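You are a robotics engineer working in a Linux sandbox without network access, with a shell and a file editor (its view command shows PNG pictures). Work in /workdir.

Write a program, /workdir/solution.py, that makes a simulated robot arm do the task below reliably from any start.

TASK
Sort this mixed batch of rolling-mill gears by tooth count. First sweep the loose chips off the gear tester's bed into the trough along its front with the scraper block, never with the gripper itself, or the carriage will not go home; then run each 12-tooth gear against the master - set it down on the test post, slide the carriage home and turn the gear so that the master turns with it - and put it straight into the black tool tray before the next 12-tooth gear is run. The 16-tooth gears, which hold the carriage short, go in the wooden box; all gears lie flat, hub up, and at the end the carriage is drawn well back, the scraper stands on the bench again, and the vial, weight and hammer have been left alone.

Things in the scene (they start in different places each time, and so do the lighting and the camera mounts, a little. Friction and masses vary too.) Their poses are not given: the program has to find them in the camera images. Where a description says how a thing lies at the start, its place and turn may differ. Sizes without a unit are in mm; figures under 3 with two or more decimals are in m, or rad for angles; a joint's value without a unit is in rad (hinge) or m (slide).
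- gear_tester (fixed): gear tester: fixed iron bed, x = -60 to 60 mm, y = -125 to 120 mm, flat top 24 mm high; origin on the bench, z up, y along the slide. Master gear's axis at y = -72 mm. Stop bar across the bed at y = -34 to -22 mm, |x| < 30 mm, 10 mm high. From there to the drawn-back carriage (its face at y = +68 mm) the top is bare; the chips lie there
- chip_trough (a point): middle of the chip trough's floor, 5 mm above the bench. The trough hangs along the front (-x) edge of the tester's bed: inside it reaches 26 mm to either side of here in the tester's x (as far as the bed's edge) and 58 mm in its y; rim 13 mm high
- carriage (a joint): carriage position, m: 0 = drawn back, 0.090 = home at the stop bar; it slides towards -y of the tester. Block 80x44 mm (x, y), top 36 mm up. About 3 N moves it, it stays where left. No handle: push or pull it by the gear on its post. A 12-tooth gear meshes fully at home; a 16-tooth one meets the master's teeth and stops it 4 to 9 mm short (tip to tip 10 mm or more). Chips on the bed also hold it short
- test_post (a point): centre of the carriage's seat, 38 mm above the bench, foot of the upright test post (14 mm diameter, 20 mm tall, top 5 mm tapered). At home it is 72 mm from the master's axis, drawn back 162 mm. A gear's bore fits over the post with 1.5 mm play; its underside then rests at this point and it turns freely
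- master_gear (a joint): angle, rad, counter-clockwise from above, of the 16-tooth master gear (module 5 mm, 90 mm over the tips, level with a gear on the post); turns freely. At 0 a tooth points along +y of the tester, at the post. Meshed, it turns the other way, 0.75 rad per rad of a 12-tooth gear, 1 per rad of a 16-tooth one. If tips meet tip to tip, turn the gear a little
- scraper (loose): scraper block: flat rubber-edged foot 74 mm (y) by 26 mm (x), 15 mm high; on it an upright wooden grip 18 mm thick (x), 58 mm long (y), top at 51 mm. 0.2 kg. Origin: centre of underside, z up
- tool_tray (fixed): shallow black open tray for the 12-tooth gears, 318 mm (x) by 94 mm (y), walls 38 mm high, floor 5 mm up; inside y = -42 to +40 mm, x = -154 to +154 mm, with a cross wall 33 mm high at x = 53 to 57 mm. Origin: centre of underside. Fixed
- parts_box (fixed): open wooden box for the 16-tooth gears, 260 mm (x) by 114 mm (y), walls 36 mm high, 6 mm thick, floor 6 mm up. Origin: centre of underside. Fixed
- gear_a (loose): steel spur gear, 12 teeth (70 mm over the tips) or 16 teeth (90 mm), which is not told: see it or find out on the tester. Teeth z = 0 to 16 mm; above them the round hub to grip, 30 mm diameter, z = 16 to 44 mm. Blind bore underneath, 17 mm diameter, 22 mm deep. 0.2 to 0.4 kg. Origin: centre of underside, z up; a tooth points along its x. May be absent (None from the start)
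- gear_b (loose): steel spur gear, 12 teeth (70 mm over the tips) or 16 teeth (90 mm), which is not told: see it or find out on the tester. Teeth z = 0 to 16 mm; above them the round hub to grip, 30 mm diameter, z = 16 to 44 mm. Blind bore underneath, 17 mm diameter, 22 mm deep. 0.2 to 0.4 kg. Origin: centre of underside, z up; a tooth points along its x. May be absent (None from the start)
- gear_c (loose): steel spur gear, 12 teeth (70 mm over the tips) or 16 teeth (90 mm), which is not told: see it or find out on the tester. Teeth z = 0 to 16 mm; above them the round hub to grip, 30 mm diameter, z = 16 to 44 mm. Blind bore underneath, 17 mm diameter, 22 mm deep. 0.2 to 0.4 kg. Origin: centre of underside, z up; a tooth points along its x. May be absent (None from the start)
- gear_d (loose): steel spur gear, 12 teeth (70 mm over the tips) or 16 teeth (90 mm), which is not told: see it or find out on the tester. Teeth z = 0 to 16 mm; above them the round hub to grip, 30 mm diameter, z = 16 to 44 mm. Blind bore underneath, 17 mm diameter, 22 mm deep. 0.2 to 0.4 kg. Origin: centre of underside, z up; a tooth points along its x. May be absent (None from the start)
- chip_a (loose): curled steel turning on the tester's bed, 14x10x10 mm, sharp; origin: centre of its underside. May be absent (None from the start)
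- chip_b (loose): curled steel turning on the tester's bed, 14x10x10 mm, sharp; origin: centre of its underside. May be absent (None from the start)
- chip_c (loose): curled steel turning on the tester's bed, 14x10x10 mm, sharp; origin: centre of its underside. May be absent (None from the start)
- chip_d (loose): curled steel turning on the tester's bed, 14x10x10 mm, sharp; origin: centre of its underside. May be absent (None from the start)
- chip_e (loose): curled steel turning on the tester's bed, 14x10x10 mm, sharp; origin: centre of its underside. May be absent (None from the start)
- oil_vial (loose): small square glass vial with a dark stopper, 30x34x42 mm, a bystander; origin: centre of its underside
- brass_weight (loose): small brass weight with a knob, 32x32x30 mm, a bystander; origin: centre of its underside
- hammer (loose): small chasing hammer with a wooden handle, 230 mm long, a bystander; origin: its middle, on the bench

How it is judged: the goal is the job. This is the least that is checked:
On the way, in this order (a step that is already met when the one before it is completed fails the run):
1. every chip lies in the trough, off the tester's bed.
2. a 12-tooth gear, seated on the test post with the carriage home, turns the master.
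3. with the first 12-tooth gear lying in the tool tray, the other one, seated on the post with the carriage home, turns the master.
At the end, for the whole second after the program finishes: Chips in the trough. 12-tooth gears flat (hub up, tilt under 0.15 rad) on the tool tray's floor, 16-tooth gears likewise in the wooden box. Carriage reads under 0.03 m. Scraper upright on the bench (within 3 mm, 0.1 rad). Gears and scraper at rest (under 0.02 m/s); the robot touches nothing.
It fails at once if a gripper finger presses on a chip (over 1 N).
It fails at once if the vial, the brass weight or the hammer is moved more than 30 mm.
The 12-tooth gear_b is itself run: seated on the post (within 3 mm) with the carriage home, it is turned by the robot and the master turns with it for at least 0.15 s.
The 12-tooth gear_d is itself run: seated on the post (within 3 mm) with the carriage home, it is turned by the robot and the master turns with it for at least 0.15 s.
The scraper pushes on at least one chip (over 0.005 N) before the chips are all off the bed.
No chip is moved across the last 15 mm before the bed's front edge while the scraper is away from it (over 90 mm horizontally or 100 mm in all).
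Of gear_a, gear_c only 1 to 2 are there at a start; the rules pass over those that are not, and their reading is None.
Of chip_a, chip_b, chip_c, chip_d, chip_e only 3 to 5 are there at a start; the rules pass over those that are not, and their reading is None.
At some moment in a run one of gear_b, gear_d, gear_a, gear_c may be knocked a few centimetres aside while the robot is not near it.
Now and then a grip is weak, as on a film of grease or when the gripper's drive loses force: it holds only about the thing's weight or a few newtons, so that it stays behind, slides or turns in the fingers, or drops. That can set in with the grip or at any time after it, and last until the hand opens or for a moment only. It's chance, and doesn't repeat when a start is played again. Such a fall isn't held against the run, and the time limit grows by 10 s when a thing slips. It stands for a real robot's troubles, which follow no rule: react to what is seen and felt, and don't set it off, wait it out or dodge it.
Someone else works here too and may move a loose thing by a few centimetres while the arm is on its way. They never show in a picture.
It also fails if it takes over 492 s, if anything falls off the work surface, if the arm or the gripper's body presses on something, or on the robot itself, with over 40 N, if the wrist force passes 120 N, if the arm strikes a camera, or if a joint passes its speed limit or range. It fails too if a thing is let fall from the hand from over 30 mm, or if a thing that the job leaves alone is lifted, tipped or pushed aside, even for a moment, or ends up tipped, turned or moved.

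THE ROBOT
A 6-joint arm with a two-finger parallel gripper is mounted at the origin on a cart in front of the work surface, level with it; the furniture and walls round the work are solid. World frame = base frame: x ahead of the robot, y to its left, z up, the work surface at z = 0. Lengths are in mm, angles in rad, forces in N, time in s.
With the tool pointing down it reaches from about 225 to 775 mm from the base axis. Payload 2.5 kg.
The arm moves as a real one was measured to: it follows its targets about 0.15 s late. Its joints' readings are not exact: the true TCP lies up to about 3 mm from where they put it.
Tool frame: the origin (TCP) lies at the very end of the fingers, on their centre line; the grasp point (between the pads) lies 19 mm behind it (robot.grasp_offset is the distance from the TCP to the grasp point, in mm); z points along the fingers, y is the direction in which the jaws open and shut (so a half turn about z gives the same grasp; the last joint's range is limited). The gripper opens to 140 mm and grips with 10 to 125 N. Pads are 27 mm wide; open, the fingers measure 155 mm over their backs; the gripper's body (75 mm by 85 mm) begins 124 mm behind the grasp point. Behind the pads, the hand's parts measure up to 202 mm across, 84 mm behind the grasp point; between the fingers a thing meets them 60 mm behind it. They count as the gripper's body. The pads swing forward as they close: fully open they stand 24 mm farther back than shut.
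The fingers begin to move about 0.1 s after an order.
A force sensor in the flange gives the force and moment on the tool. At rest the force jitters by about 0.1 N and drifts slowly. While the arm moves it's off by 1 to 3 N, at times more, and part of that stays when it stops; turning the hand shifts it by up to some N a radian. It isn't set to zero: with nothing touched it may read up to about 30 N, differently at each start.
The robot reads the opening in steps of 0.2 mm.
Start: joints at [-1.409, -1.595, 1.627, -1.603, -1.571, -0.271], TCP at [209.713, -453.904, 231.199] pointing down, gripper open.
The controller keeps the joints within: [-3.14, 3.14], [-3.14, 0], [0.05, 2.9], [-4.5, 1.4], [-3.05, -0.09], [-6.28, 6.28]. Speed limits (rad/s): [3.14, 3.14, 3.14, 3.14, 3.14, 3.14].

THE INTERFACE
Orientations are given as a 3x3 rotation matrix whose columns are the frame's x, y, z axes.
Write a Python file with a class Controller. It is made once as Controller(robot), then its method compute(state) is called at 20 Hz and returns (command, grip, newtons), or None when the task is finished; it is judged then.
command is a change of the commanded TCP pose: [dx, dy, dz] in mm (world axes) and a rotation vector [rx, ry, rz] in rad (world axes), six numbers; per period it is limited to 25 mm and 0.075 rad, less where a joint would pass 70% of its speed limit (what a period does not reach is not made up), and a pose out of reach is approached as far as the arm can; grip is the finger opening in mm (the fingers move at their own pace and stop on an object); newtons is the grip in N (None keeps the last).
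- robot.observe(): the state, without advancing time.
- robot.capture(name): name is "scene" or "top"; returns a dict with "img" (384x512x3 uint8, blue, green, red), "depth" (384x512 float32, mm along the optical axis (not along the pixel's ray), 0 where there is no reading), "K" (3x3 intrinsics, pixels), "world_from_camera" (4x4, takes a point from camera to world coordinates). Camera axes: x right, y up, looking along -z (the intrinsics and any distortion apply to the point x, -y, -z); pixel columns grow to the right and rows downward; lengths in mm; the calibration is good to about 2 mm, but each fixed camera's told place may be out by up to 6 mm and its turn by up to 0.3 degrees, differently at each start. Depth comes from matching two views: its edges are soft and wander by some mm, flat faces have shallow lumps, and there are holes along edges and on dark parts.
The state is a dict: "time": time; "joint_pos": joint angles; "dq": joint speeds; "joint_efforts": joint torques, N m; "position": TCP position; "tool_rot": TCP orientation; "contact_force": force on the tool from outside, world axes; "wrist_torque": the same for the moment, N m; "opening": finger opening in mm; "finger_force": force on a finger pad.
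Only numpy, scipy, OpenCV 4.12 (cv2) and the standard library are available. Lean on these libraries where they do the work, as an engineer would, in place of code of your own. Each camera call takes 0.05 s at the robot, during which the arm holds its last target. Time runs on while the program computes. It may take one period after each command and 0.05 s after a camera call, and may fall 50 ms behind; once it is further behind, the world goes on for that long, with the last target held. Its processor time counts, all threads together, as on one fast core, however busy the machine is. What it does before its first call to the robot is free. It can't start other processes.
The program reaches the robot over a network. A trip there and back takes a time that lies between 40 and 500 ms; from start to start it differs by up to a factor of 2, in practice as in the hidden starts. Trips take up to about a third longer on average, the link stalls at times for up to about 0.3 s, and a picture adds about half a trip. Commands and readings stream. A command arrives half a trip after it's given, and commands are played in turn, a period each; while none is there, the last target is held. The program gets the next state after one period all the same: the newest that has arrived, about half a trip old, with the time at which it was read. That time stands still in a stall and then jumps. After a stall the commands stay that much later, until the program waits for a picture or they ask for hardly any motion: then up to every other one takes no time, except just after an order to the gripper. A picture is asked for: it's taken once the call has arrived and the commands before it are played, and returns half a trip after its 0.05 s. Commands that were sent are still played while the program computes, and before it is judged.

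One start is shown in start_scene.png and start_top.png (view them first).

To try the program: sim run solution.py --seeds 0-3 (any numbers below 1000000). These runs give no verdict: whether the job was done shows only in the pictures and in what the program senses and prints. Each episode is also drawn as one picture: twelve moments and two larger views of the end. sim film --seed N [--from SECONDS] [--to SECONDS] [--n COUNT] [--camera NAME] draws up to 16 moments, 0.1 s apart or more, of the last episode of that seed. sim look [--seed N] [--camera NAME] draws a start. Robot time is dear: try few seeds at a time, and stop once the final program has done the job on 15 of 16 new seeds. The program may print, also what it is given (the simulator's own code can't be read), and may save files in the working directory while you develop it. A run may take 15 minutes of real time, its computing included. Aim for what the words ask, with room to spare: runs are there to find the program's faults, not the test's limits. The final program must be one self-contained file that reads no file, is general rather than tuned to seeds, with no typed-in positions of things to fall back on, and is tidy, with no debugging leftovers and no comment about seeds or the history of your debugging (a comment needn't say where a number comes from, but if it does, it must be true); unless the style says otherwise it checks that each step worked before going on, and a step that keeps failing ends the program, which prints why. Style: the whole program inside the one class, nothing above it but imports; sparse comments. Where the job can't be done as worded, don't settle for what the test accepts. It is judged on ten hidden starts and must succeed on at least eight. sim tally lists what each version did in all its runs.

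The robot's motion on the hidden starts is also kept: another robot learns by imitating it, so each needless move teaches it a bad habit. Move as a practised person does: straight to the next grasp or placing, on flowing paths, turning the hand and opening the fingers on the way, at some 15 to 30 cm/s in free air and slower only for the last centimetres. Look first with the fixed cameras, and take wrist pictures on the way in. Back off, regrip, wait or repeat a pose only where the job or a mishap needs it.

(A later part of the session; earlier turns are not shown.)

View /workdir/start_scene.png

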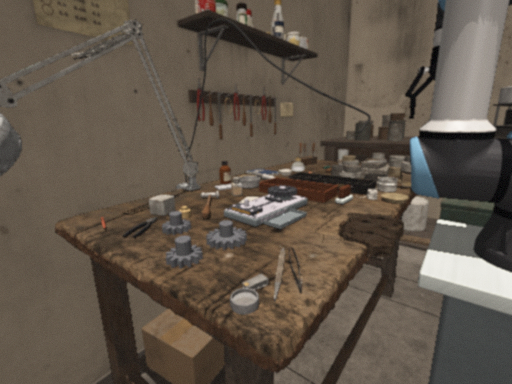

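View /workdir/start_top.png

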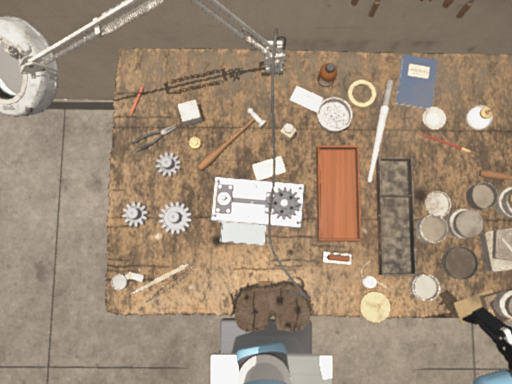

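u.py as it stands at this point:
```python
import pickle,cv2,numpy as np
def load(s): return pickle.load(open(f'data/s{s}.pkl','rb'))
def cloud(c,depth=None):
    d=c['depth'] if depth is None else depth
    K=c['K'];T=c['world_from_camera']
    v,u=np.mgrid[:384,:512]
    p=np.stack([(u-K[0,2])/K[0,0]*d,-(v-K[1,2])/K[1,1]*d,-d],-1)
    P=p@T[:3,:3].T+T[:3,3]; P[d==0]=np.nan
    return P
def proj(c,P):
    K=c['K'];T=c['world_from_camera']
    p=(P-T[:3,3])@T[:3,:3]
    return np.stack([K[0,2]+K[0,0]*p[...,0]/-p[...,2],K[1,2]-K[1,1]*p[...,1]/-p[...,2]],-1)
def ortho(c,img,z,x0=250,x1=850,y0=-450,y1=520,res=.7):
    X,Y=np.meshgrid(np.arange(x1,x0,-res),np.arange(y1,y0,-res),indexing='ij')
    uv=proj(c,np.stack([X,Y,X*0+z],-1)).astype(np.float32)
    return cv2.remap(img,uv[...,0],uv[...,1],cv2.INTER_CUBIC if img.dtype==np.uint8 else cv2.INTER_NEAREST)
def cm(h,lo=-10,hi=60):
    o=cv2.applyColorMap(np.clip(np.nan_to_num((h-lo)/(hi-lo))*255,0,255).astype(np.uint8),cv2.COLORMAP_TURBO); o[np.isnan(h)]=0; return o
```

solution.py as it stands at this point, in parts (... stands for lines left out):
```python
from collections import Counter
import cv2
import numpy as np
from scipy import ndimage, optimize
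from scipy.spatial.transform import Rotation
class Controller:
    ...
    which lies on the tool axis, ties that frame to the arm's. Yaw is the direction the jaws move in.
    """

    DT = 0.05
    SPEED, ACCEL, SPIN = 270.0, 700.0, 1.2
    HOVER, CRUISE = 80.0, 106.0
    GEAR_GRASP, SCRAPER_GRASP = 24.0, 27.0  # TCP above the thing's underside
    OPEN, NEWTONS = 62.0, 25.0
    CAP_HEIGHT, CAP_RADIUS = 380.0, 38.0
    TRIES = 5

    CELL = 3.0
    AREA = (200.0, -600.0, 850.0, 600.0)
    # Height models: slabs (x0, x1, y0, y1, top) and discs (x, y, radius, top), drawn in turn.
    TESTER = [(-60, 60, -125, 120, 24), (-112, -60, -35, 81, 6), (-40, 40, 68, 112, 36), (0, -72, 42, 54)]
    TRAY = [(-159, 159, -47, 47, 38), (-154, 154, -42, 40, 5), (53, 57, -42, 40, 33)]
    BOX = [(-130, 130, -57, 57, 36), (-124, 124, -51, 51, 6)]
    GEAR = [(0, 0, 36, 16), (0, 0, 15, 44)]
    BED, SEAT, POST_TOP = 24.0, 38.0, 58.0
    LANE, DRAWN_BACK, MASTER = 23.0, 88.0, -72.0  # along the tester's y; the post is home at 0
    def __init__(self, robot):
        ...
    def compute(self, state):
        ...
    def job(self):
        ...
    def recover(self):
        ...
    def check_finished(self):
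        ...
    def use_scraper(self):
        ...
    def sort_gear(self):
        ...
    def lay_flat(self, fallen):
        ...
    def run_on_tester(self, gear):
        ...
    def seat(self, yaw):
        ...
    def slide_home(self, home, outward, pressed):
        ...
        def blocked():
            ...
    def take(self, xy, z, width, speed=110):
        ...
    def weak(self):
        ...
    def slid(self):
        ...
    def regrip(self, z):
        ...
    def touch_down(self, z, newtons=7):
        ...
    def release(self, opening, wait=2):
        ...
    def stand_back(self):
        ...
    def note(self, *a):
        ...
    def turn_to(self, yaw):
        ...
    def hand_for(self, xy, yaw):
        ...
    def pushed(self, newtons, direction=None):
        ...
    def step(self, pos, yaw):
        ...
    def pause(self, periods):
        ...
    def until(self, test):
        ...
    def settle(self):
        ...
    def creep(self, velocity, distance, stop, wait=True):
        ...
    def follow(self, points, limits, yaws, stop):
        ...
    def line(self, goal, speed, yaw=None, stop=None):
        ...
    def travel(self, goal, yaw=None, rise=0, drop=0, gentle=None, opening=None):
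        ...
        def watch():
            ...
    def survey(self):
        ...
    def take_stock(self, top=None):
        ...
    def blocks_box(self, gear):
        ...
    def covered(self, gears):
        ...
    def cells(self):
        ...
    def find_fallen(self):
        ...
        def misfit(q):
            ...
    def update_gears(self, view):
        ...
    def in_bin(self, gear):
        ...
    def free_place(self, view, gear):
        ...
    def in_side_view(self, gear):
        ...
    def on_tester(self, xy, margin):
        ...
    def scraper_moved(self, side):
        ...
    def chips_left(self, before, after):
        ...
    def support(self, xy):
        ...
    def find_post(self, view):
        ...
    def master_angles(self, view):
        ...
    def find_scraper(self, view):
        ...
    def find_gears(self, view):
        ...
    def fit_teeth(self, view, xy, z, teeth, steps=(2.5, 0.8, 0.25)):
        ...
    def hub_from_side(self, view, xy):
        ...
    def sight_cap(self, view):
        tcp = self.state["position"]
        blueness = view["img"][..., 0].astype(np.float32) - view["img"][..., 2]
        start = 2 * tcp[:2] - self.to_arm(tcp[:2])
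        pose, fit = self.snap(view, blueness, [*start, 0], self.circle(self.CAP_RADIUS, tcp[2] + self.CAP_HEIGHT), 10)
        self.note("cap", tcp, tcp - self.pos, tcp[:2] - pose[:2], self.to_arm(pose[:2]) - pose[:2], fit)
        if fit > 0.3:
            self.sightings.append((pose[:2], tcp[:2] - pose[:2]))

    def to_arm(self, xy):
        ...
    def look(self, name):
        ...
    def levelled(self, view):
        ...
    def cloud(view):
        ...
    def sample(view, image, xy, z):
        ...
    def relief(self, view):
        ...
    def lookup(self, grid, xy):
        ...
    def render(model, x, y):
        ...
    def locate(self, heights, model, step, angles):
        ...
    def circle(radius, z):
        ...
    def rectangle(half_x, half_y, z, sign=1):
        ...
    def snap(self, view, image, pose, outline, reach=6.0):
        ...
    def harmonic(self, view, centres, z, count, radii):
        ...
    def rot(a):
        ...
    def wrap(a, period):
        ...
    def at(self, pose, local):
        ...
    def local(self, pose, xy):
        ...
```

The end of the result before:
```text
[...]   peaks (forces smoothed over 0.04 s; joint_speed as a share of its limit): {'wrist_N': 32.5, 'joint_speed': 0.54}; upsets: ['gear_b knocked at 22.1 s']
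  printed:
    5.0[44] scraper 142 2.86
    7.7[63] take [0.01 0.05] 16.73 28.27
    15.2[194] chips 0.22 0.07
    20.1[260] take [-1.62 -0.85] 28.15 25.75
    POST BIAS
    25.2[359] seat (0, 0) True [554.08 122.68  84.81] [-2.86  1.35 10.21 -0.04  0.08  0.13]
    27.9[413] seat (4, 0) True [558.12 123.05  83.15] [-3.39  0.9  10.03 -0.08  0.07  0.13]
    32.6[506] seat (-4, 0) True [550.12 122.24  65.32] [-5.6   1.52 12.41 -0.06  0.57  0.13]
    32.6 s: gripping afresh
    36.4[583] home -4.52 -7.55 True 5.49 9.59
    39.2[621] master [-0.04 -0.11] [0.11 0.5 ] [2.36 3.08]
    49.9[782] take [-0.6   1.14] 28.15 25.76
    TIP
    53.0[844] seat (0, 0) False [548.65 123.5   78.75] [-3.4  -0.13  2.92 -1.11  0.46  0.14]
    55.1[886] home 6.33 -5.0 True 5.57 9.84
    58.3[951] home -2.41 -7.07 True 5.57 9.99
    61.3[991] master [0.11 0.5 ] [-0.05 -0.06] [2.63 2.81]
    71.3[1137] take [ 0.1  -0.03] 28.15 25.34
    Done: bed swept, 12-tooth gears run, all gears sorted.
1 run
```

```bash
cd /workdir; export OMP_NUM_THREADS=1 OPENBLAS_NUM_THREADS=1; cat > t5.py <<'E'
from u import *
import solution,glob
C=solution.Controller.__new__(solution.Controller)
S=[]
for s in [0,1,2,3,4,5,6,7,8,9,10,12]:
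    log,pics,T=pickle.load(open(f'data/r{s}.pkl','rb')); L=[]
    for n,i,v,st in pics:
        p=st['position']
        if n=='top' and p[2]<85 and np.linalg.norm(st['dq'])<.03: L.append((v,p))
    S.append(L)
def ev(hf,hn,ch,keep=2):
    res=[];sw=[]
    for L in S:
        X=[];Y=[]
        for v,p in L:
            I=v['img'].astype(np.float32)
            b={'d':I[...,0]-I[...,2],'n':300*(I[...,0]-I[...,2])/(I.sum(2)+30),'b':I[...,0]+ (I[...,0]-I[...,2])}[ch]
            o=C.circle(38,p[2]+hf); to=v['world_from_camera'][:2,3]-p[:2]; c=o[:,3:5]@to/np.linalg.norm(to)
            o[c>0,2]=p[2]+hn
            q,f=C.snap(v,b,[*p[:2],0],o[c<keep],10); X.append(q[:2]);Y.append(p[:2]-q[:2]); sw.append(f)
        X=np.array(X);Y=np.array(Y);X=X-X.mean(0);Y=Y-Y.mean(0)
        J=np.c_[-X[:,1],X[:,0]]; th=(J*Y).sum()/(J*J).sum(); r=Y-th*J
        res.append(np.c_[r,X])
    R=np.vstack(res); sc=(R[:,:2]*R[:,2:]).sum()/(R[:,2:]**2).sum()
    print(hf,hn,ch,keep,'rms',R[:,:2].std(0).round(2),'max',abs(R[:,:2]).max().round(1),'scale',round(sc*1000,1),'fit',np.round([np.mean(sw),np.min(sw)],2))
for a in [(380,380,'d'),(390,370,'d'),(392,368,'n'),(395,365,'n'),(390,365,'n'),(390,372,'n'),(392,392,'b'),(388,388,'d',.4),(390,370,'n',.5)]: ev(*a)
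E
python3 t5.py
```

```text
380 380 d 2 rms [0.68 1.99] max 5.0 scale 1.6 fit [0.78 0.56]
390 370 d 2 rms [0.49 2.18] max 5.4 scale 3.9 fit [0.74 0.6 ]
392 368 n 2 rms [0.5  2.33] max 5.3 scale 5.0 fit [0.69 0.54]
395 365 n 2 rms [0.6  2.43] max 5.4 scale 5.4 fit [0.68 0.54]
390 365 n 2 rms [0.54 2.06] max 5.1 scale 2.5 fit [0.68 0.54]
390 372 n 2 rms [0.51 2.33] max 5.3 scale 4.8 fit [0.72 0.58]
392 392 b 2 rms [0.56 2.16] max 5.5 scale 3.7 fit [0.88 0.58]
388 388 d 0.4 rms [0.59 2.27] max 5.4 scale 4.1 fit [0.93 0.81]
390 370 n 0.5 rms [0.64 2.67] max 6.0 scale 6.6 fit [0.9  0.78]
```

```bash
cd /workdir; export OMP_NUM_THREADS=1 OPENBLAS_NUM_THREADS=1; sed -i "s/p\[2\]<85 and/p[2]<40 and/" t5.py; sed -i "s/^for a in \[.*/for a in [(380,380,'d'),(390,370,'d'),(390,365,'d'),(392,368,'n'),(395,365,'n'),(390,365,'n'),(392,392,'b'),(388,388,'b'),(388,388,'d',.4),(385,385,'d',.4),(388,370,'d',.6),(390,370,'n',.5)]: ev(*a)/" t5.py; python3 t5.py
```

```text
380 380 d 2 rms [0.64 0.9 ] max 2.1 scale 0.5 fit [0.76 0.56]
390 370 d 2 rms [0.37 1.18] max 2.6 scale 2.7 fit [0.73 0.6 ]
390 365 d 2 rms [0.48 0.94] max 2.2 scale 0.9 fit [0.7  0.58]
392 368 n 2 rms [0.38 1.43] max 3.1 scale 3.8 fit [0.67 0.54]
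395 365 n 2 rms [0.49 1.57] max 3.3 scale 4.2 fit [0.68 0.54]
390 365 n 2 rms [0.47 1.01] max 2.4 scale 1.3 fit [0.67 0.54]
392 392 b 2 rms [0.48 1.31] max 3.5 scale 2.7 fit [0.88 0.58]
388 388 b 2 rms [0.61 1.15] max 2.9 scale -1.2 fit [0.88 0.62]
388 388 d 0.4 rms [0.48 1.24] max 2.7 scale 2.8 fit [0.92 0.81]
385 385 d 0.4 rms [0.58 0.91] max 2.3 scale -0.3 fit [0.92 0.77]
388 370 d 0.6 rms [0.47 1.27] max 2.9 scale 3.1 fit [0.86 0.62]
390 370 n 0.5 rms [0.5  1.76] max 3.5 scale 5.3 fit [0.89 0.78]
```

```bash
cd /workdir; export OMP_NUM_THREADS=1 OPENBLAS_NUM_THREADS=1; sed -i '$d' t5.py; cat >> t5.py <<'E'
np.set_printoptions(precision=1,suppress=True)
ims=[]
for v,p in S[4]:
    I=v['img'].astype(np.float32); out=[]
    for b,h,k in [(I[...,0]-I[...,2],380,2),(I[...,0]-I[...,2],385,.4),(I[...,0]-I[...,2],385,.15),(2*I[...,0]-I[...,2],389,2)]:
        o=C.circle(38,p[2]+h); to=v['world_from_camera'][:2,3]-p[:2]; c=o[:,3:5]@to/np.linalg.norm(to)
        q,f=C.snap(v,b,[*p[:2],0],o[c<k],10); out.append(p[:2]-q[:2])
    print(p,*out); ims.append(ortho(v,v['img'],p[2]+385,p[0]-55,p[0]+55,p[1]-55,p[1]+55,.55)[:200,:200])
cv2.imwrite('m0.png',np.hstack(ims))
E
python3 t5.py
```

View /workdir/m0.png

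```text
[434.1 -54.6  27.2] [ 2.3 -4.8] [ 2.8 -5.1] [ 2.8 -4.9] [ 2.5 -3.8]
[433.8 -54.4  27.2] [ 2.1 -4.6] [ 2.5 -4.9] [ 2.6 -4.8] [ 2.2 -3.6]
[441.4 382.3  24.3] [ 0.5 -5.9] [ 0.6 -3.1] [ 0.6 -3.5] [ 0.3 -3. ]
[439.7 379.8  24.4] [ 1.  -4.1] [ 0.9 -2.7] [ 0.8 -3.2] [ 0.4 -3.1]
[439.6 378.2  24.4] [ 0.8 -3.5] [ 0.9 -2.5] [ 0.8 -3.2] [ 0.4 -3. ]
[ 429.  -174.8   29. ] [ 2.1 -4.6] [ 3.  -4.9] [ 2.9 -4.6] [ 2.7 -3.5]
[586.6 370.7  24.4] [-1.  -1.4] [-0.1 -3.2] [-0.2 -3.2] [-0.4 -2.9]
[ 537.  -176.4   29. ] [ 2.4 -3.4] [ 2.8 -3.4] [ 2.6 -3.1] [ 2.1 -2.5]
[510.3 273.7  24.4] [ 0.9 -2.5] [ 1.4 -2.2] [ 1.3 -2.3] [ 0.7 -3. ]
[ 443.2 -321.1   30. ] [ 2.8 -3.6] [ 3.3 -3.9] [ 3.1 -3.4] [ 3.  -3.3]
```

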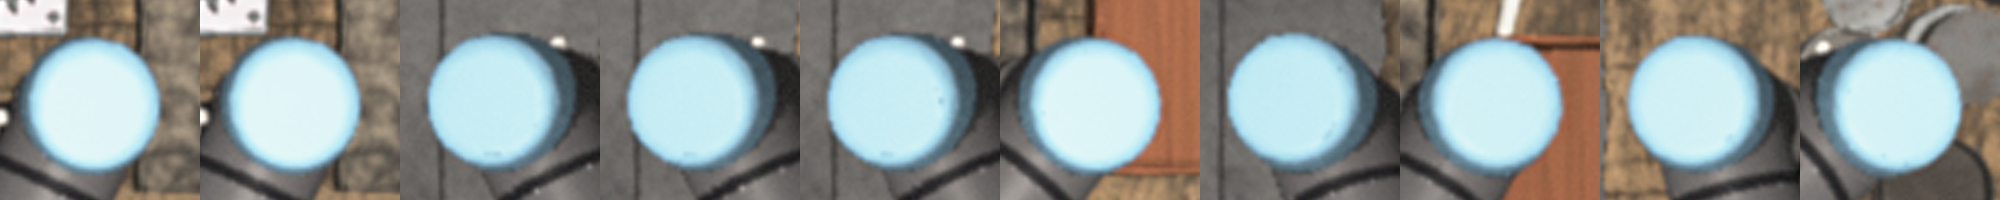

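```bash
cd /workdir; cat > edit.py <<'E'
import re
s=open('solution.py').read()
def R(a,b):
    global s
    assert s.count(a)==1,(s.count(a),a)
    s=s.replace(a,b)
R("380.0, 38.0","385.0, 38.0")
R("62.0, 25.0","58.0, 25.0")
R('''        pose, fit = self.snap(view, blueness, [*start, 0], self.circle(self.CAP_RADIUS, tcp[2] + self.CAP_HEIGHT), 10)
''','''        rim = self.circle(self.CAP_RADIUS, tcp[2] + self.CAP_HEIGHT)
        to_camera = view["world_from_camera"][:2, 3] - start
        rim = rim[rim[:, 3:5] @ to_camera < 0.3 * np.linalg.norm(to_camera) + 15]  # the near side shows the cap's skirt
        pose, fit = self.snap(view, blueness, [*start, 0], rim, 10)
''')
R("if fit > 0.3:\n            self.sightings","if fit > 0.5:\n            self.sightings")
open('noted.py','w').write(s)
s=re.sub(r'    def note\(self, \*a\):\n        pass\n\n','',s)
s=re.sub(r' *self\.note\(.*\n','',s)
open('solution.py','w').write(s)
E
python3 edit.py; cat -n solution.py | sed -n 1,640p
```

```text
     1	from collections import Counter
     2	
     3	import cv2
     4	import numpy as np
     5	from scipy import ndimage, optimize
     6	from scipy.spatial.transform import Rotation
     7	
     8	
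     9	class Controller:
    10	    """Sweeps the gear tester, runs the 12-tooth gears on it and sorts the batch.
    11	
    12	    Things are located in the top camera's frame, levelled on the bench. The blue cap of the wrist,
    13	    which lies on the tool axis, ties that frame to the arm's. Yaw is the direction the jaws move in.
    14	    """
    15	
    16	    DT = 0.05
    17	    SPEED, ACCEL, SPIN = 270.0, 700.0, 1.2
    18	    HOVER, CRUISE = 80.0, 106.0
    19	    GEAR_GRASP, SCRAPER_GRASP = 24.0, 27.0  # TCP above the thing's underside
    20	    OPEN, NEWTONS = 58.0, 25.0
    21	    CAP_HEIGHT, CAP_RADIUS = 385.0, 38.0
    22	    TRIES = 5
    23	
    24	    CELL = 3.0
    25	    AREA = (200.0, -600.0, 850.0, 600.0)
    26	    # Height models: slabs (x0, x1, y0, y1, top) and discs (x, y, radius, top), drawn in turn.
    27	    TESTER = [(-60, 60, -125, 120, 24), (-112, -60, -35, 81, 6), (-40, 40, 68, 112, 36), (0, -72, 42, 54)]
    28	    TRAY = [(-159, 159, -47, 47, 38), (-154, 154, -42, 40, 5), (53, 57, -42, 40, 33)]
    29	    BOX = [(-130, 130, -57, 57, 36), (-124, 124, -51, 51, 6)]
    30	    GEAR = [(0, 0, 36, 16), (0, 0, 15, 44)]
    31	    BED, SEAT, POST_TOP = 24.0, 38.0, 58.0
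    32	    LANE, DRAWN_BACK, MASTER = 23.0, 88.0, -72.0  # along the tester's y; the post is home at 0
    33	
    34	    def __init__(self, robot):
    35	        self.robot = robot
    36	        self.state = robot.observe()
    37	        jaws = self.state["tool_rot"][:, 1]
    38	        self.pos = np.array(self.state["position"], float)
    39	        self.yaw = np.arctan2(jaws[1], jaws[0])
    40	        self.mid_yaw = self.yaw + 1.0  # about the middle of the last joint's range over the bench
    41	        self.velocity = np.zeros(3)
    42	        self.grip = self.state["opening"]
    43	        self.history = []
    44	        self.cameras, self.sightings = {}, []
    45	        self.held = None
    46	        self.swept, self.runs = False, 0
    47	        self.steps = self.job()
    48	
    49	    def compute(self, state):
    50	        self.state = state
    51	        self.history.append(np.r_[state["contact_force"], state["wrist_torque"]])
    52	        try:
    53	            if self.held and state["opening"] < self.held["width"] - 8:
    54	                self.held = None
    55	                command = self.steps.throw(RuntimeError("it slipped from the fingers"))
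    56	            else:
    57	                command = next(self.steps)
    58	        except StopIteration:
    59	            return None
    60	        except RuntimeError as why:
    61	            print("Stopped:", why)
    62	            return None
    63	        return command, self.grip, self.NEWTONS
    64	
    65	    # ---------------------------------------------------------------- the job
    66	
    67	    def job(self):
    68	        """Does whatever is left to do; a RuntimeError is a mishap, after which the scene is read afresh."""
    69	        self.survey()
    70	        mishaps, upset = Counter(), False
    71	        while True:
    72	            try:
    73	                if upset:
    74	                    yield from self.recover()
    75	                    upset = False
    76	                if not self.swept or self.scraper["z"] > 0:
    77	                    yield from self.use_scraper()
    78	                elif self.loose:
    79	                    yield from self.sort_gear()
    80	                else:
    81	                    yield from self.stand_back()
    82	                    self.check_finished()
    83	                    print("Done: bed swept, 12-tooth gears run, all gears sorted.")
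    84	                    return
    85	            except RuntimeError as why:
    86	                print(f"{self.state['time']:.1f} s: {why}")
    87	                mishaps[str(why)] += 1
    88	                upset = True
    89	                if mishaps[str(why)] == self.TRIES:
    90	                    raise RuntimeError(f"{why}, {self.TRIES} times over") from why
    91	
    92	    def recover(self):
    93	        for _ in range(4):
    94	            yield self.step(self.pos + self.velocity * [0.6, 0.6, 0], self.yaw)
    95	        if self.held:
    96	            goal, yaw = self.held["rest"]
    97	            if np.linalg.norm(goal[:2] - self.pos[:2]) > 3:
    98	                yield from self.travel(goal + [0, 0, 20], yaw, rise=self.pos[2] + 25, drop=goal[2] + 35)
    99	            yield from self.touch_down(goal[2])
   100	            yield from self.release(self.held["width"] + 16)
   101	        self.grip = max(self.grip, 46)
   102	        yield from self.stand_back()
   103	        self.take_stock()
   104	        if self.unseen:
   105	            yield from self.lay_flat(self.find_fallen())
   106	            raise RuntimeError("a gear had to be laid flat")
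   107	
   108	    def check_finished(self):
   109	        self.take_stock()
   110	        if self.loose or self.unseen or self.scraper["z"] > 0:
   111	            raise RuntimeError("something is not in its place")
   112	        if self.post is None or self.local(self.tester, self.post)[1] < self.DRAWN_BACK - 20:
   113	            raise RuntimeError("the carriage is not drawn back")
   114	
   115	    def use_scraper(self):
   116	        (*xy, yaw), z, lift = self.scraper["pose"], self.scraper["z"], self.SCRAPER_GRASP
   117	        yield from self.travel([*self.to_arm(xy), z + self.HOVER], self.turn_to(yaw), rise=self.HOVER, opening=self.OPEN)
   118	        if self.scraper_moved(self.look("scene")):
   119	            raise RuntimeError("the scraper has been moved")
   120	        if not self.sightings:
   121	            self.sight_cap(self.look("top"))
   122	        before = yield from self.take(xy, z + lift, 18)
   123	        if z > 0:
   124	            yaw = self.turn_to(self.scraper_place[2])
   125	            self.held["rest"] = np.r_[self.hand_for(self.scraper_place[:2], yaw), lift], yaw
   126	        goal, yaw = self.held["rest"]
   127	        if not self.swept:
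   128	            along, level = self.turn_to(self.tester[2]), self.BED + 1.5 + lift
   129	            start, end = ([*self.hand_for(self.at(self.tester, [x, self.LANE]), along), level] for x in (68, -55))
   130	            yield from self.travel(start, along, rise=self.pos[2] + 35, drop=level + 18, gentle=6)
   131	            yield from self.touch_down(level)
   132	            if self.pos[2] > level + 4:
   133	                raise RuntimeError("the scraper has shifted in the fingers")
   134	            if (yield from self.line([*end[:2], self.pos[2]], 75, stop=self.pushed(18))):
   135	                raise RuntimeError("the scraper caught on the tester")
   136	        yield from self.travel(goal, yaw, rise=self.pos[2] + 15, drop=lift + 35, gentle=12)
   137	        yield from self.touch_down(lift)
   138	        yield from self.pause(3)
   139	        after = self.look("top")
   140	        self.sight_cap(after)
   141	        yield from self.release(46, wait=0)
   142	        yield from self.pause(4)
   143	        if z == 0 and self.chips_left(before, after):
   144	            raise RuntimeError("chips are left on the bed")
   145	        self.swept, self.scraper["z"] = True, 0
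   146	        self.update_gears(after)
   147	
   148	    def sort_gear(self):
   149	        # A gear that is under way comes first, then the outermost, which a knock could send over the edge.
   150	        gear = max(self.loose, key=lambda g: (g["run"], g["z"] > 0, self.local(self.tester, g["xy"])[1] + 8 * g["teeth"]))
   151	        yield from self.travel([*self.to_arm(gear["xy"]), gear["z"] + self.HOVER], self.turn_to(self.tester[2] + np.pi / 2),
   152	                               rise=min(self.pos[2] + 35, 70), opening=self.OPEN)
   153	        if self.in_side_view(gear):
   154	            side = self.look("scene")
   155	            hub = self.hub_from_side(side, gear["xy"])
   156	            if hub is None:
   157	                raise RuntimeError("the gear is no longer there")
   158	            if np.linalg.norm(hub - gear["xy"]) > 4.5:
   159	                gear.update(xy=hub, phase=self.fit_teeth(side, hub + self.side_shift, 16, gear["teeth"], (0.8,))[2])
   160	                yield from self.line([*self.to_arm(hub), self.HOVER - 15], 150)
   161	        view = yield from self.take(gear["xy"], gear["z"] + self.GEAR_GRASP, 30)
   162	        rise = self.pos[2] + 25
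   163	        if gear["teeth"] == 12 and not gear["run"]:
   164	            view = yield from self.run_on_tester(gear)
   165	            rise = self.POST_TOP + 3 + self.GEAR_GRASP
   166	        xy, floor = self.free_place(view, gear)
   167	        yield from self.travel([*self.hand_for(xy, self.yaw), floor + self.GEAR_GRASP], rise=rise,
   168	                               drop=45 + self.GEAR_GRASP, gentle=18)
   169	        yield from self.touch_down(floor + self.GEAR_GRASP)
   170	        if self.pos[2] > floor + self.GEAR_GRASP + 21:
   171	            raise RuntimeError("the gear does not reach the floor")
   172	        yield from self.release(44, wait=2)
   173	        view = self.look("top")
   174	        self.sight_cap(view)
   175	        self.placed[gear["teeth"]].append(xy)
   176	        self.loose = [g for g in self.loose if g is not gear]
   177	        self.update_gears(view)
   178	        self.post = self.find_post(view)
   179	
   180	    def lay_flat(self, fallen):
   181	        """Takes a leaning gear by its hub and presses it down on a free spot, where it swings flat in the fingers."""
   182	        hub, slope = fallen[:3], fallen[3:]
   183	        yaw = self.turn_to(np.arctan2(slope[1], slope[0]) + np.pi / 2) if np.linalg.norm(slope) > 0.1 else self.yaw
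   184	        yield from self.travel([*self.to_arm(hub[:2]), hub[2] + 25], yaw, drop=hub[2] + 50, opening=56)
   185	        yield from self.take(hub[:2], hub[2] - 9, 30, speed=12)
   186	        room = lambda xy: min([np.linalg.norm(xy - g["xy"]) for g in self.loose] + [110])
   187	        spot = max(self.gear_places, key=lambda xy: room(xy) - np.linalg.norm(xy - hub[:2]) / 100)
   188	        goal = np.r_[self.to_arm(spot), self.GEAR_GRASP + 2]
   189	        self.held["rest"] = goal, yaw
   190	        yield from self.travel(goal + [0, 0, 32], rise=max(self.pos[2] + 30, self.CRUISE + 15), drop=self.CRUISE + 15)
   191	        yield from self.touch_down(goal[2], 30)
   192	        yield from self.release(self.OPEN)
   193	
   194	    def run_on_tester(self, gear):
   195	        """Seats the gear, slides it home, turns it and draws it back; returns the picture that proves the turn."""
   196	        axis = self.tester[2] + np.pi / 2
   197	        tooth = axis + np.pi + np.pi / 12 - self.wrap(self.master[0] - axis, np.pi / 8) * 16 / 12
   198	        turn = self.wrap(tooth - gear["phase"], np.pi / 6)  # brings a gap opposite the master's tooth
   199	        if gear["z"] == self.SEAT:
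   200	            self.post, pressed = gear["xy"], lambda: False
   201	            yield from self.line(self.pos + [0, 0, 0.7], 5, self.yaw + turn)
   202	        elif self.post is None:
   203	            raise RuntimeError("the test post is not to be seen")
   204	        else:
   205	            pressed = yield from self.seat(self.yaw + turn)
   206	        outward = np.array([np.cos(axis), np.sin(axis), 0])
   207	        home = self.pos - outward * self.local(self.tester, self.post)[1]
   208	        reached = yield from self.slide_home(home, outward, pressed)
   209	        if self.weak():
   210	            yield from self.regrip(self.pos[2])
   211	        if reached:
   212	            yield from self.line(self.pos, 5, self.yaw - np.copysign(0.87, turn))
   213	        back = np.r_[(home + outward * self.DRAWN_BACK)[:2], self.pos[2]]
   214	        yield from self.line(back, 130)
   215	        yield from self.pause(1)
   216	        view = self.look("top")
   217	        before, self.master = self.master, self.master_angles(view)
   218	        self.post = self.at(self.tester, [0, self.DRAWN_BACK - 3])
   219	        if not reached:
   220	            self.swept = False
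   221	            raise RuntimeError("the carriage will not go home")
   222	        change = np.abs(self.wrap((self.master - before) * [16, 5], 2 * np.pi))
   223	        if change.max() < 1.3:
   224	            self.held["rest"] = self.pos.copy(), self.yaw
   225	            raise RuntimeError("the master did not turn")
   226	        gear["run"] = True
   227	        self.runs += 1
   228	        return view
   229	
   230	    def seat(self, yaw):
   231	        """Lowers the held gear over the post, trying round about if it lands on the post's tip."""
   232	        aim = self.hand_for(self.post, yaw)
   233	        tip, seated = self.POST_TOP + self.GEAR_GRASP, self.SEAT + 0.8 + self.GEAR_GRASP
   234	        yield from self.travel([*aim, tip + 2.5], yaw, rise=self.pos[2] + 25, gentle=0)
   235	        for miss in [(0, 0), (4, 0), (-4, 0), (0, -4), (0, 4), (6, -5), (-6, -5), (6, 5), (-6, 5)]:
   236	            yield from self.line([*(aim + self.rot(self.tester[2]) @ miss), self.pos[2]], 30)
   237	            pressed = self.pushed(9, [0, 0, 1])
   238	            entered = lambda: self.state["position"][2] < tip - 3 and not self.slid()
   239	            yield from self.creep([0, 0, -9], self.pos[2] - seated, lambda: pressed() or entered())
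   240	            height = self.state["position"][2]
   241	            if not pressed() or height < tip - 3:
   242	                break
   243	            yield from self.line([*self.pos[:2], height + 3], 40)
   244	            yield from self.settle()
   245	        else:
   246	            raise RuntimeError("the gear will not go onto the post")
   247	        if pressed() or self.slid():
   248	            yield from self.regrip(seated)
   249	        else:
   250	            yield from self.line([*self.pos[:2], seated], 45)
   251	        return pressed
   252	
   253	    def slide_home(self, home, outward, pressed):
   254	        """Pushes the carriage until its stop is felt; False if something holds it short."""
   255	        near = home + outward * 7
   256	        if (yield from self.line(near, 110, stop=lambda: pressed() or self.weak())):
   257	            yield from self.regrip(home[2])
   258	            yield from self.line(near, 110)
   259	        gap = lambda: (self.state["position"] - home) @ outward
   260	        lever = np.r_[0, 0, 0, np.cross([0, 0, -1], outward)] / 0.29  # the wrist moment is the steadier reading
   261	        resistance = lambda: np.mean(self.history[-2:], axis=0) @ lever
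   262	        sliding = []
   263	
   264	        def blocked():
   265	            if gap() > 12:
< truncated lines 266-407 >
....pos) < 0.05 and not turn:
   408	            return False
   409	        u = np.linspace(0, 1, 80)
   410	        return (yield from self.follow(self.pos + np.outer(u, goal - self.pos), np.full(80, float(speed)),
   411	                                       self.yaw + turn * u * u * (3 - 2 * u), stop))
   412	
   413	    def travel(self, goal, yaw=None, rise=0, drop=0, gentle=None, opening=None):
   414	        """One arch: straight up to height rise, over, straight down from height drop, the last gentle mm slowly.
   415	
   416	        A grip that proves weak on leaving is renewed. With a thing that has slid, a gentle arrival stops above the goal.
   417	        """
   418	        goal = np.array(goal, float)
   419	        a, b = np.r_[self.pos[:2], max(self.pos[2], rise)], np.r_[goal[:2], max(goal[2], drop)]
   420	        over_a, over_b = (np.r_[p[:2], max(p[2], self.CRUISE)] for p in (a, b))
   421	        share = min(0.5, 80 / (np.linalg.norm(over_b - over_a) + 1e-6))
   422	        leave, reach = over_a + share * (over_b - over_a), over_b - share * (over_b - over_a)
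   423	        u = np.linspace(0, 1, 41)[1:, None]
   424	        curve = lambda p, q, r: (1 - u) ** 2 * p + 2 * u * (1 - u) * q + u ** 2 * r
   425	        straight = lambda p, q: p + u * (q - p)
   426	        points = np.vstack([self.pos, straight(self.pos, a), curve(a, over_a, leave), straight(leave, reach),
   427	                            curve(reach, over_b, b), straight(b, goal)])
   428	        points = points[np.r_[True, np.linalg.norm(np.diff(points, axis=0), axis=1) > 1e-3]]
   429	        if len(points) < 3:
   430	            return
   431	        length = np.r_[0, np.cumsum(np.linalg.norm(np.diff(points, axis=0), axis=1))]
   432	        first, last = a[2] - self.pos[2], length[-1] - (b[2] - goal[2])
   433	        w = np.clip((length - first) / (last - first + 1e-6), 0, 1)
   434	        turn = 0 if yaw is None else yaw - self.yaw
   435	        limits = np.full(len(w), self.SPEED)
   436	        if gentle is not None:
   437	            limits = np.clip(28 + 6 * (length[-1] - length - gentle), 28, self.SPEED)
   438	        yaws = self.yaw + turn * w * w * (3 - 2 * w)
   439	        struck = self.pushed(28, [0, 0, 1])
   440	        leaving = lambda: np.linalg.norm(self.pos - points[0]) < 16
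   441	        arriving = lambda: gentle is not None and np.linalg.norm(self.pos - goal) < 27
   442	
   443	        def watch():
   444	            if opening and self.pos[2] >= 60:
   445	                self.grip = opening
   446	            if leaving():
   447	                return self.weak()
   448	            return arriving() and (self.slid() or struck())
   449	
   450	        for _ in range(self.TRIES):
   451	            if not (yield from self.follow(points, limits, yaws, watch)):
   452	                return
   453	            if leaving():
   454	                yield from self.line(points[0], 100, yaws[0])
   455	                yield from self.regrip(points[0][2])
   456	            elif struck():
   457	                yield from self.line(self.pos + [0, 0, 25], 150)
   458	                raise RuntimeError("it came down on something")
   459	            else:
   460	                yield from self.line([*goal[:2], self.pos[2]], 100, yaws[-1])
   461	                yield from self.settle()
   462	                return
   463	        raise RuntimeError("the grip stays weak")
   464	
   465	    # ---------------------------------------------------------------- finding things
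   466	
   467	    def survey(self):
   468	        top = self.look("top")
   469	        heights, seen = self.relief(top)
   470	        pose = self.locate(heights, self.TESTER, 4, np.arange(0, 2 * np.pi, 0.2))
   471	        bed = self.rectangle(60, 122.5, self.BED) - [0, 2.5, 0, 0, 0, 0]
   472	        self.tester, fit = self.snap(top, top["img"][..., 0], pose, bed)
   473	        if fit < 0.3:
   474	            raise RuntimeError("the tester was not found")
   475	        self.bins = {}
   476	        for teeth, model, sign in ((12, self.TRAY, -1), (16, self.BOX, 1)):
   477	            pose = self.locate(heights, model, 2, np.arange(0, np.pi, 0.07))
   478	            outline = self.rectangle(model[0][1], model[0][3], model[0][4], sign)
   479	            to_camera = self.local(pose, top["world_from_camera"][:2, 3]) - outline[:, :2]
   480	            outline[(to_camera * outline[:, 3:5]).sum(1) > 0, 2] = 0  # a wall that is seen ends at the bench
   481	            pose, fit = self.snap(top, top["red"], pose, outline)
   482	            if fit < 0.25:
   483	                raise RuntimeError("the tray or the box was not found")
   484	            x0, x1, y0, y1, floor = model[1]
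   485	            grid = self.at(pose, np.mgrid[x0:x1:3, y0:y1:3].reshape(2, -1).T)
   486	            shade = self.sample(top, top["img"][..., 0], grid, floor + 10)
   487	            self.bins[teeth] = dict(pose=pose, inside=model[1], clutter=grid[shade > np.median(shade) + 75])
   488	        self.loose = self.find_gears(top)
   489	        self.batch = sorted(g["teeth"] for g in self.loose)
   490	        if self.batch not in ([12, 12, 16], [12, 12, 16, 16]):
   491	            raise RuntimeError(f"expected two 12-tooth and one or two 16-tooth gears, saw {self.batch}")
   492	        self.gear_places = [g["xy"] for g in self.loose]
   493	        self.take_stock(top)
   494	        bare = ~self.covered(self.loose)
   495	        self.ground = heights * bare, seen
   496	        self.scraper_place = self.scraper["pose"]
   497	        self.side_shift = np.zeros(2)
   498	        hubs = [(self.hub_from_side(self.side, g["xy"]), g["xy"]) for g in self.loose]
   499	        self.side_shift = np.median([hub - xy for hub, xy in hubs if hub is not None], axis=0)
   500	
   501	    def take_stock(self, top=None):
   502	        """Finds all that can move, with the arm out of the way."""
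   503	        top, self.side = top or self.look("top"), self.look("scene")
   504	        self.post = self.find_post(top)
   505	        self.master = self.master_angles(top)
   506	        self.scraper = self.find_scraper(top)
   507	        gears = self.find_gears(top)
   508	        self.unseen = Counter(self.batch) - Counter(g["teeth"] for g in gears)
   509	        waiting = [g["xy"] for g in self.loose if g["teeth"] == 12 and not g["run"]]
   510	        self.placed = {n: [g["xy"] for g in gears if g["teeth"] == n and self.in_bin(g)] for n in self.bins}
   511	        self.flat, self.loose = gears, [g for g in gears if not self.in_bin(g) or self.blocks_box(g)]
   512	        small = [g for g in self.loose if g["teeth"] == 12]
   513	        if small and self.runs > len(self.placed[12]) and 12 not in self.unseen:
   514	            max(small, key=lambda g: sum(np.linalg.norm(g["xy"] - xy) for xy in waiting))["run"] = True
   515	
   516	    def blocks_box(self, gear):
   517	        """A 16-tooth gear in the middle of the box leaves no room for a second."""
   518	        return (gear["teeth"] == 16 and len(self.placed[16]) < self.batch.count(16)
   519	                and abs(self.local(self.bins[16]["pose"], gear["xy"])[0]) < 25)
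   520	
   521	    def covered(self, gears):
   522	        """The cells of the height map that these gears and the scraper stand on."""
   523	        cells = self.cells()
   524	        mask = (np.abs(self.local(self.scraper["pose"], cells)) < [22, 46]).all(-1)
   525	        for g in gears:
   526	            mask |= np.linalg.norm(cells - g["xy"], axis=-1) < 2.5 * g["teeth"] + 11
   527	        return mask
   528	
   529	    def cells(self):
   530	        shape = (np.subtract(self.AREA[2:], self.AREA[:2]) / self.CELL).astype(int) + 2
   531	        return np.moveaxis(np.indices(shape), 0, -1) * self.CELL + self.AREA[:2]
   532	
   533	    def find_fallen(self):
   534	        """A leaning gear, fitted to what has appeared in the height map: the middle of its hub and its axis's slope."""
   535	        maps = [self.relief(self.look("top")) for _ in range(3)]
   536	        heights, ground = np.mean([m[0] for m in maps], axis=0), self.ground[0]
   537	        usable = ndimage.binary_closing(np.all([m[1] for m in maps] + [self.ground[1]], axis=0))
   538	        usable = ndimage.binary_erosion(usable) & ~self.covered(self.flat)
   539	        added = ndimage.gaussian_filter(np.clip(heights - ground - 4, 0, 40) * usable, 6)
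   540	        peak = np.unravel_index(added.argmax(), added.shape)
   541	        if added[peak] < 5:
   542	            raise RuntimeError("a gear is nowhere to be seen")
   543	        window = tuple(slice(max(i - 24, 0), i + 25) for i in peak)
   544	        cells, seen, ground, usable = self.cells()[window], heights[window], ground[window], usable[window]
   545	        radius = 2.5 * min(self.unseen) + 1
   546	
   547	        def misfit(q):
   548	            axis = np.r_[q[3:], 1] / np.linalg.norm(np.r_[q[3:], 1])
   549	            flat = cells - q[:2]
   550	            s, a = flat @ axis[:2], 1 - axis[2] ** 2 + 1e-6
   551	            model = ground
   552	            for r, low, high in ((radius, -34, -18), (15, -18, 10)):  # where plumb lines leave each cylinder
   553	                square = (s * axis[2]) ** 2 - a * ((flat ** 2).sum(-1) - s ** 2 - r ** 2)
   554	                root = np.sqrt(np.abs(square))
   555	                top = np.minimum((s * axis[2] + root) / a, (high - s) / axis[2])
   556	                bottom = np.maximum((s * axis[2] - root) / a, (low - s) / axis[2])
   557	                model = np.where((square > 0) & (top > bottom), np.maximum(model, top + q[2]), model)
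   558	            return np.abs(cv2.GaussianBlur(model, (0, 0), 1.2) - seen)[usable].mean()
   559	
   560	        start = np.r_[self.cells()[peak], np.percentile(seen[usable], 98) - 10]
   561	        slopes = [(0, 0)] + [self.rot(a) @ (0.6, 0) for a in np.arange(6) * np.pi / 3]
   562	        simplex = np.vstack([np.zeros(5), np.diag([10, 10, -8, 0.3, 0.3])])
   563	        fit = min((optimize.minimize(misfit, np.r_[start, s], method="Nelder-Mead",
   564	                                     options=dict(initial_simplex=np.r_[start, s] + simplex, maxfev=250))
   565	                   for s in slopes), key=lambda f: f.fun)
   566	        if fit.fun > 4 or np.linalg.norm(fit.x[3:]) > 2.2:
   567	            raise RuntimeError("a gear has overturned")
   568	        return fit.x
   569	
   570	    def update_gears(self, view):
   571	        """Follows the waiting gears that can be seen past the arm, should they have been shifted."""
   572	        seen = [g for g in self.find_gears(view) if not self.in_bin(g)]
   573	        if seen and self.loose:
   574	            cost = [[np.linalg.norm(g["xy"] - s["xy"]) + 1e3 * (g["teeth"] != s["teeth"]) for s in seen] for g in self.loose]
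   575	            for i, j in zip(*optimize.linear_sum_assignment(cost)):
   576	                if cost[i][j] < 80:
   577	                    self.loose[i].update(seen[j], run=self.loose[i]["run"])
   578	
   579	    def in_bin(self, gear):
   580	        home = self.bins[gear["teeth"]]
   581	        x0, x1, y0, y1, _ = home["inside"]
   582	        x, y = self.local(home["pose"], gear["xy"])
   583	        return x0 < x < x1 and y0 < y < y1 and gear["z"] < 12
   584	
   585	    def free_place(self, view, gear):
   586	        """A place in the tray or box, near the robot but clear of gears and clutter, and the floor's height."""
   587	        teeth = gear["teeth"]
   588	        home, radius = self.bins[teeth], 2.5 * teeth + 5
   589	        along = np.r_[-111:12:3, 102:110:3] if teeth == 12 else np.r_[-72:73:3]
   590	        places = self.at(home["pose"], np.c_[along, along * 0 + np.mean(home["inside"][2:4])])
   591	        taken = [g["xy"] for g in self.find_gears(view) if g["teeth"] == teeth and self.in_bin(g)] or self.placed[teeth]
   592	        taken = [xy for xy in taken if np.linalg.norm(xy - gear["xy"]) > 15]
   593	        room = np.full(len(places), 36.0)
   594	        for xy in taken:
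   595	            room = np.minimum(room, np.linalg.norm(places - xy, axis=1) - 2 * radius)
   596	        cluttered = (np.linalg.norm(places[:, None] - home["clutter"], axis=2) < radius + 2).any(1)
   597	        best = np.argmax(np.where(cluttered, np.minimum(room, 4), room) - np.linalg.norm(places, axis=1) / 1000)
   598	        if room[best] < 2:
   599	            raise RuntimeError("there is no room for the gear")
   600	        return places[best], home["inside"][4]
   601	
   602	    def in_side_view(self, gear):
   603	        camera = self.cameras["scene"][:2, 3]
   604	        return gear["z"] == 0 and np.linalg.norm(gear["xy"] - camera) < np.linalg.norm(self.tester[:2] - camera) + 30 \
   605	            and not self.on_tester(gear["xy"], 35)
   606	
   607	    def on_tester(self, xy, margin):
   608	        return (np.abs(self.local(self.tester, xy)) < np.add([60, 122], margin)).all(-1)
   609	
   610	    def scraper_moved(self, side):
   611	        """Compares the side camera's depths on the scraper's grip with those it read before."""
   612	        pts, known = self.cloud(self.side), self.side["depth"] > 0
   613	        local = self.local(self.scraper["pose"], pts[:, :2] - self.side_shift)
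   614	        now = side["depth"][known]
   615	        grip = (np.abs(local) < [18, 38]).all(1) & (np.abs(pts[:, 2] - self.scraper["z"] - 40) < 14) & (now > 0)
   616	        change = np.abs(now - self.side["depth"][known])[grip]
   617	        return len(change) > 15 and np.percentile(change, 70) > 13
   618	
   619	    def chips_left(self, before, after):
   620	        """True if the sweep has left new marks on the bed. The arm's pose is the same in both pictures."""
   621	        grid = self.at(self.tester, np.moveaxis(np.mgrid[-56:56, -18:62], 0, -1))
   622	        marks = []
   623	        for view in (before, after):
   624	            shade = np.log(self.sample(view, view["img"].mean(2), grid, self.BED) + 10)
   625	            shade -= ndimage.median_filter(shade, (1, 31))
   626	            marks.append(ndimage.gaussian_filter(np.abs(shade - ndimage.median_filter(shade, (21, 1))), 2.5))
   627	        shaded = ndimage.maximum_filter(shade < -0.3, 15)  # by the hand or the edge of its shadow
   628	        new = (marks[1] - 1.3 * ndimage.maximum_filter(marks[0], 3)) * ~shaded
   629	        return new.max() > 0.016
   630	
   631	    def support(self, xy):
   632	        """The height at which a thing stands that is centred here."""
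   633	        x, y = self.local(self.tester, xy)
   634	        if self.on_tester(xy, 0):
   635	            return self.BED
   636	        if -112 < x < -60 and abs(y - self.LANE) < 58:
   637	            return 5.0
   638	        for home in self.bins.values():
   639	            x0, x1, y0, y1, floor = home["inside"]
   640	            x, y = self.local(home["pose"], xy)
```

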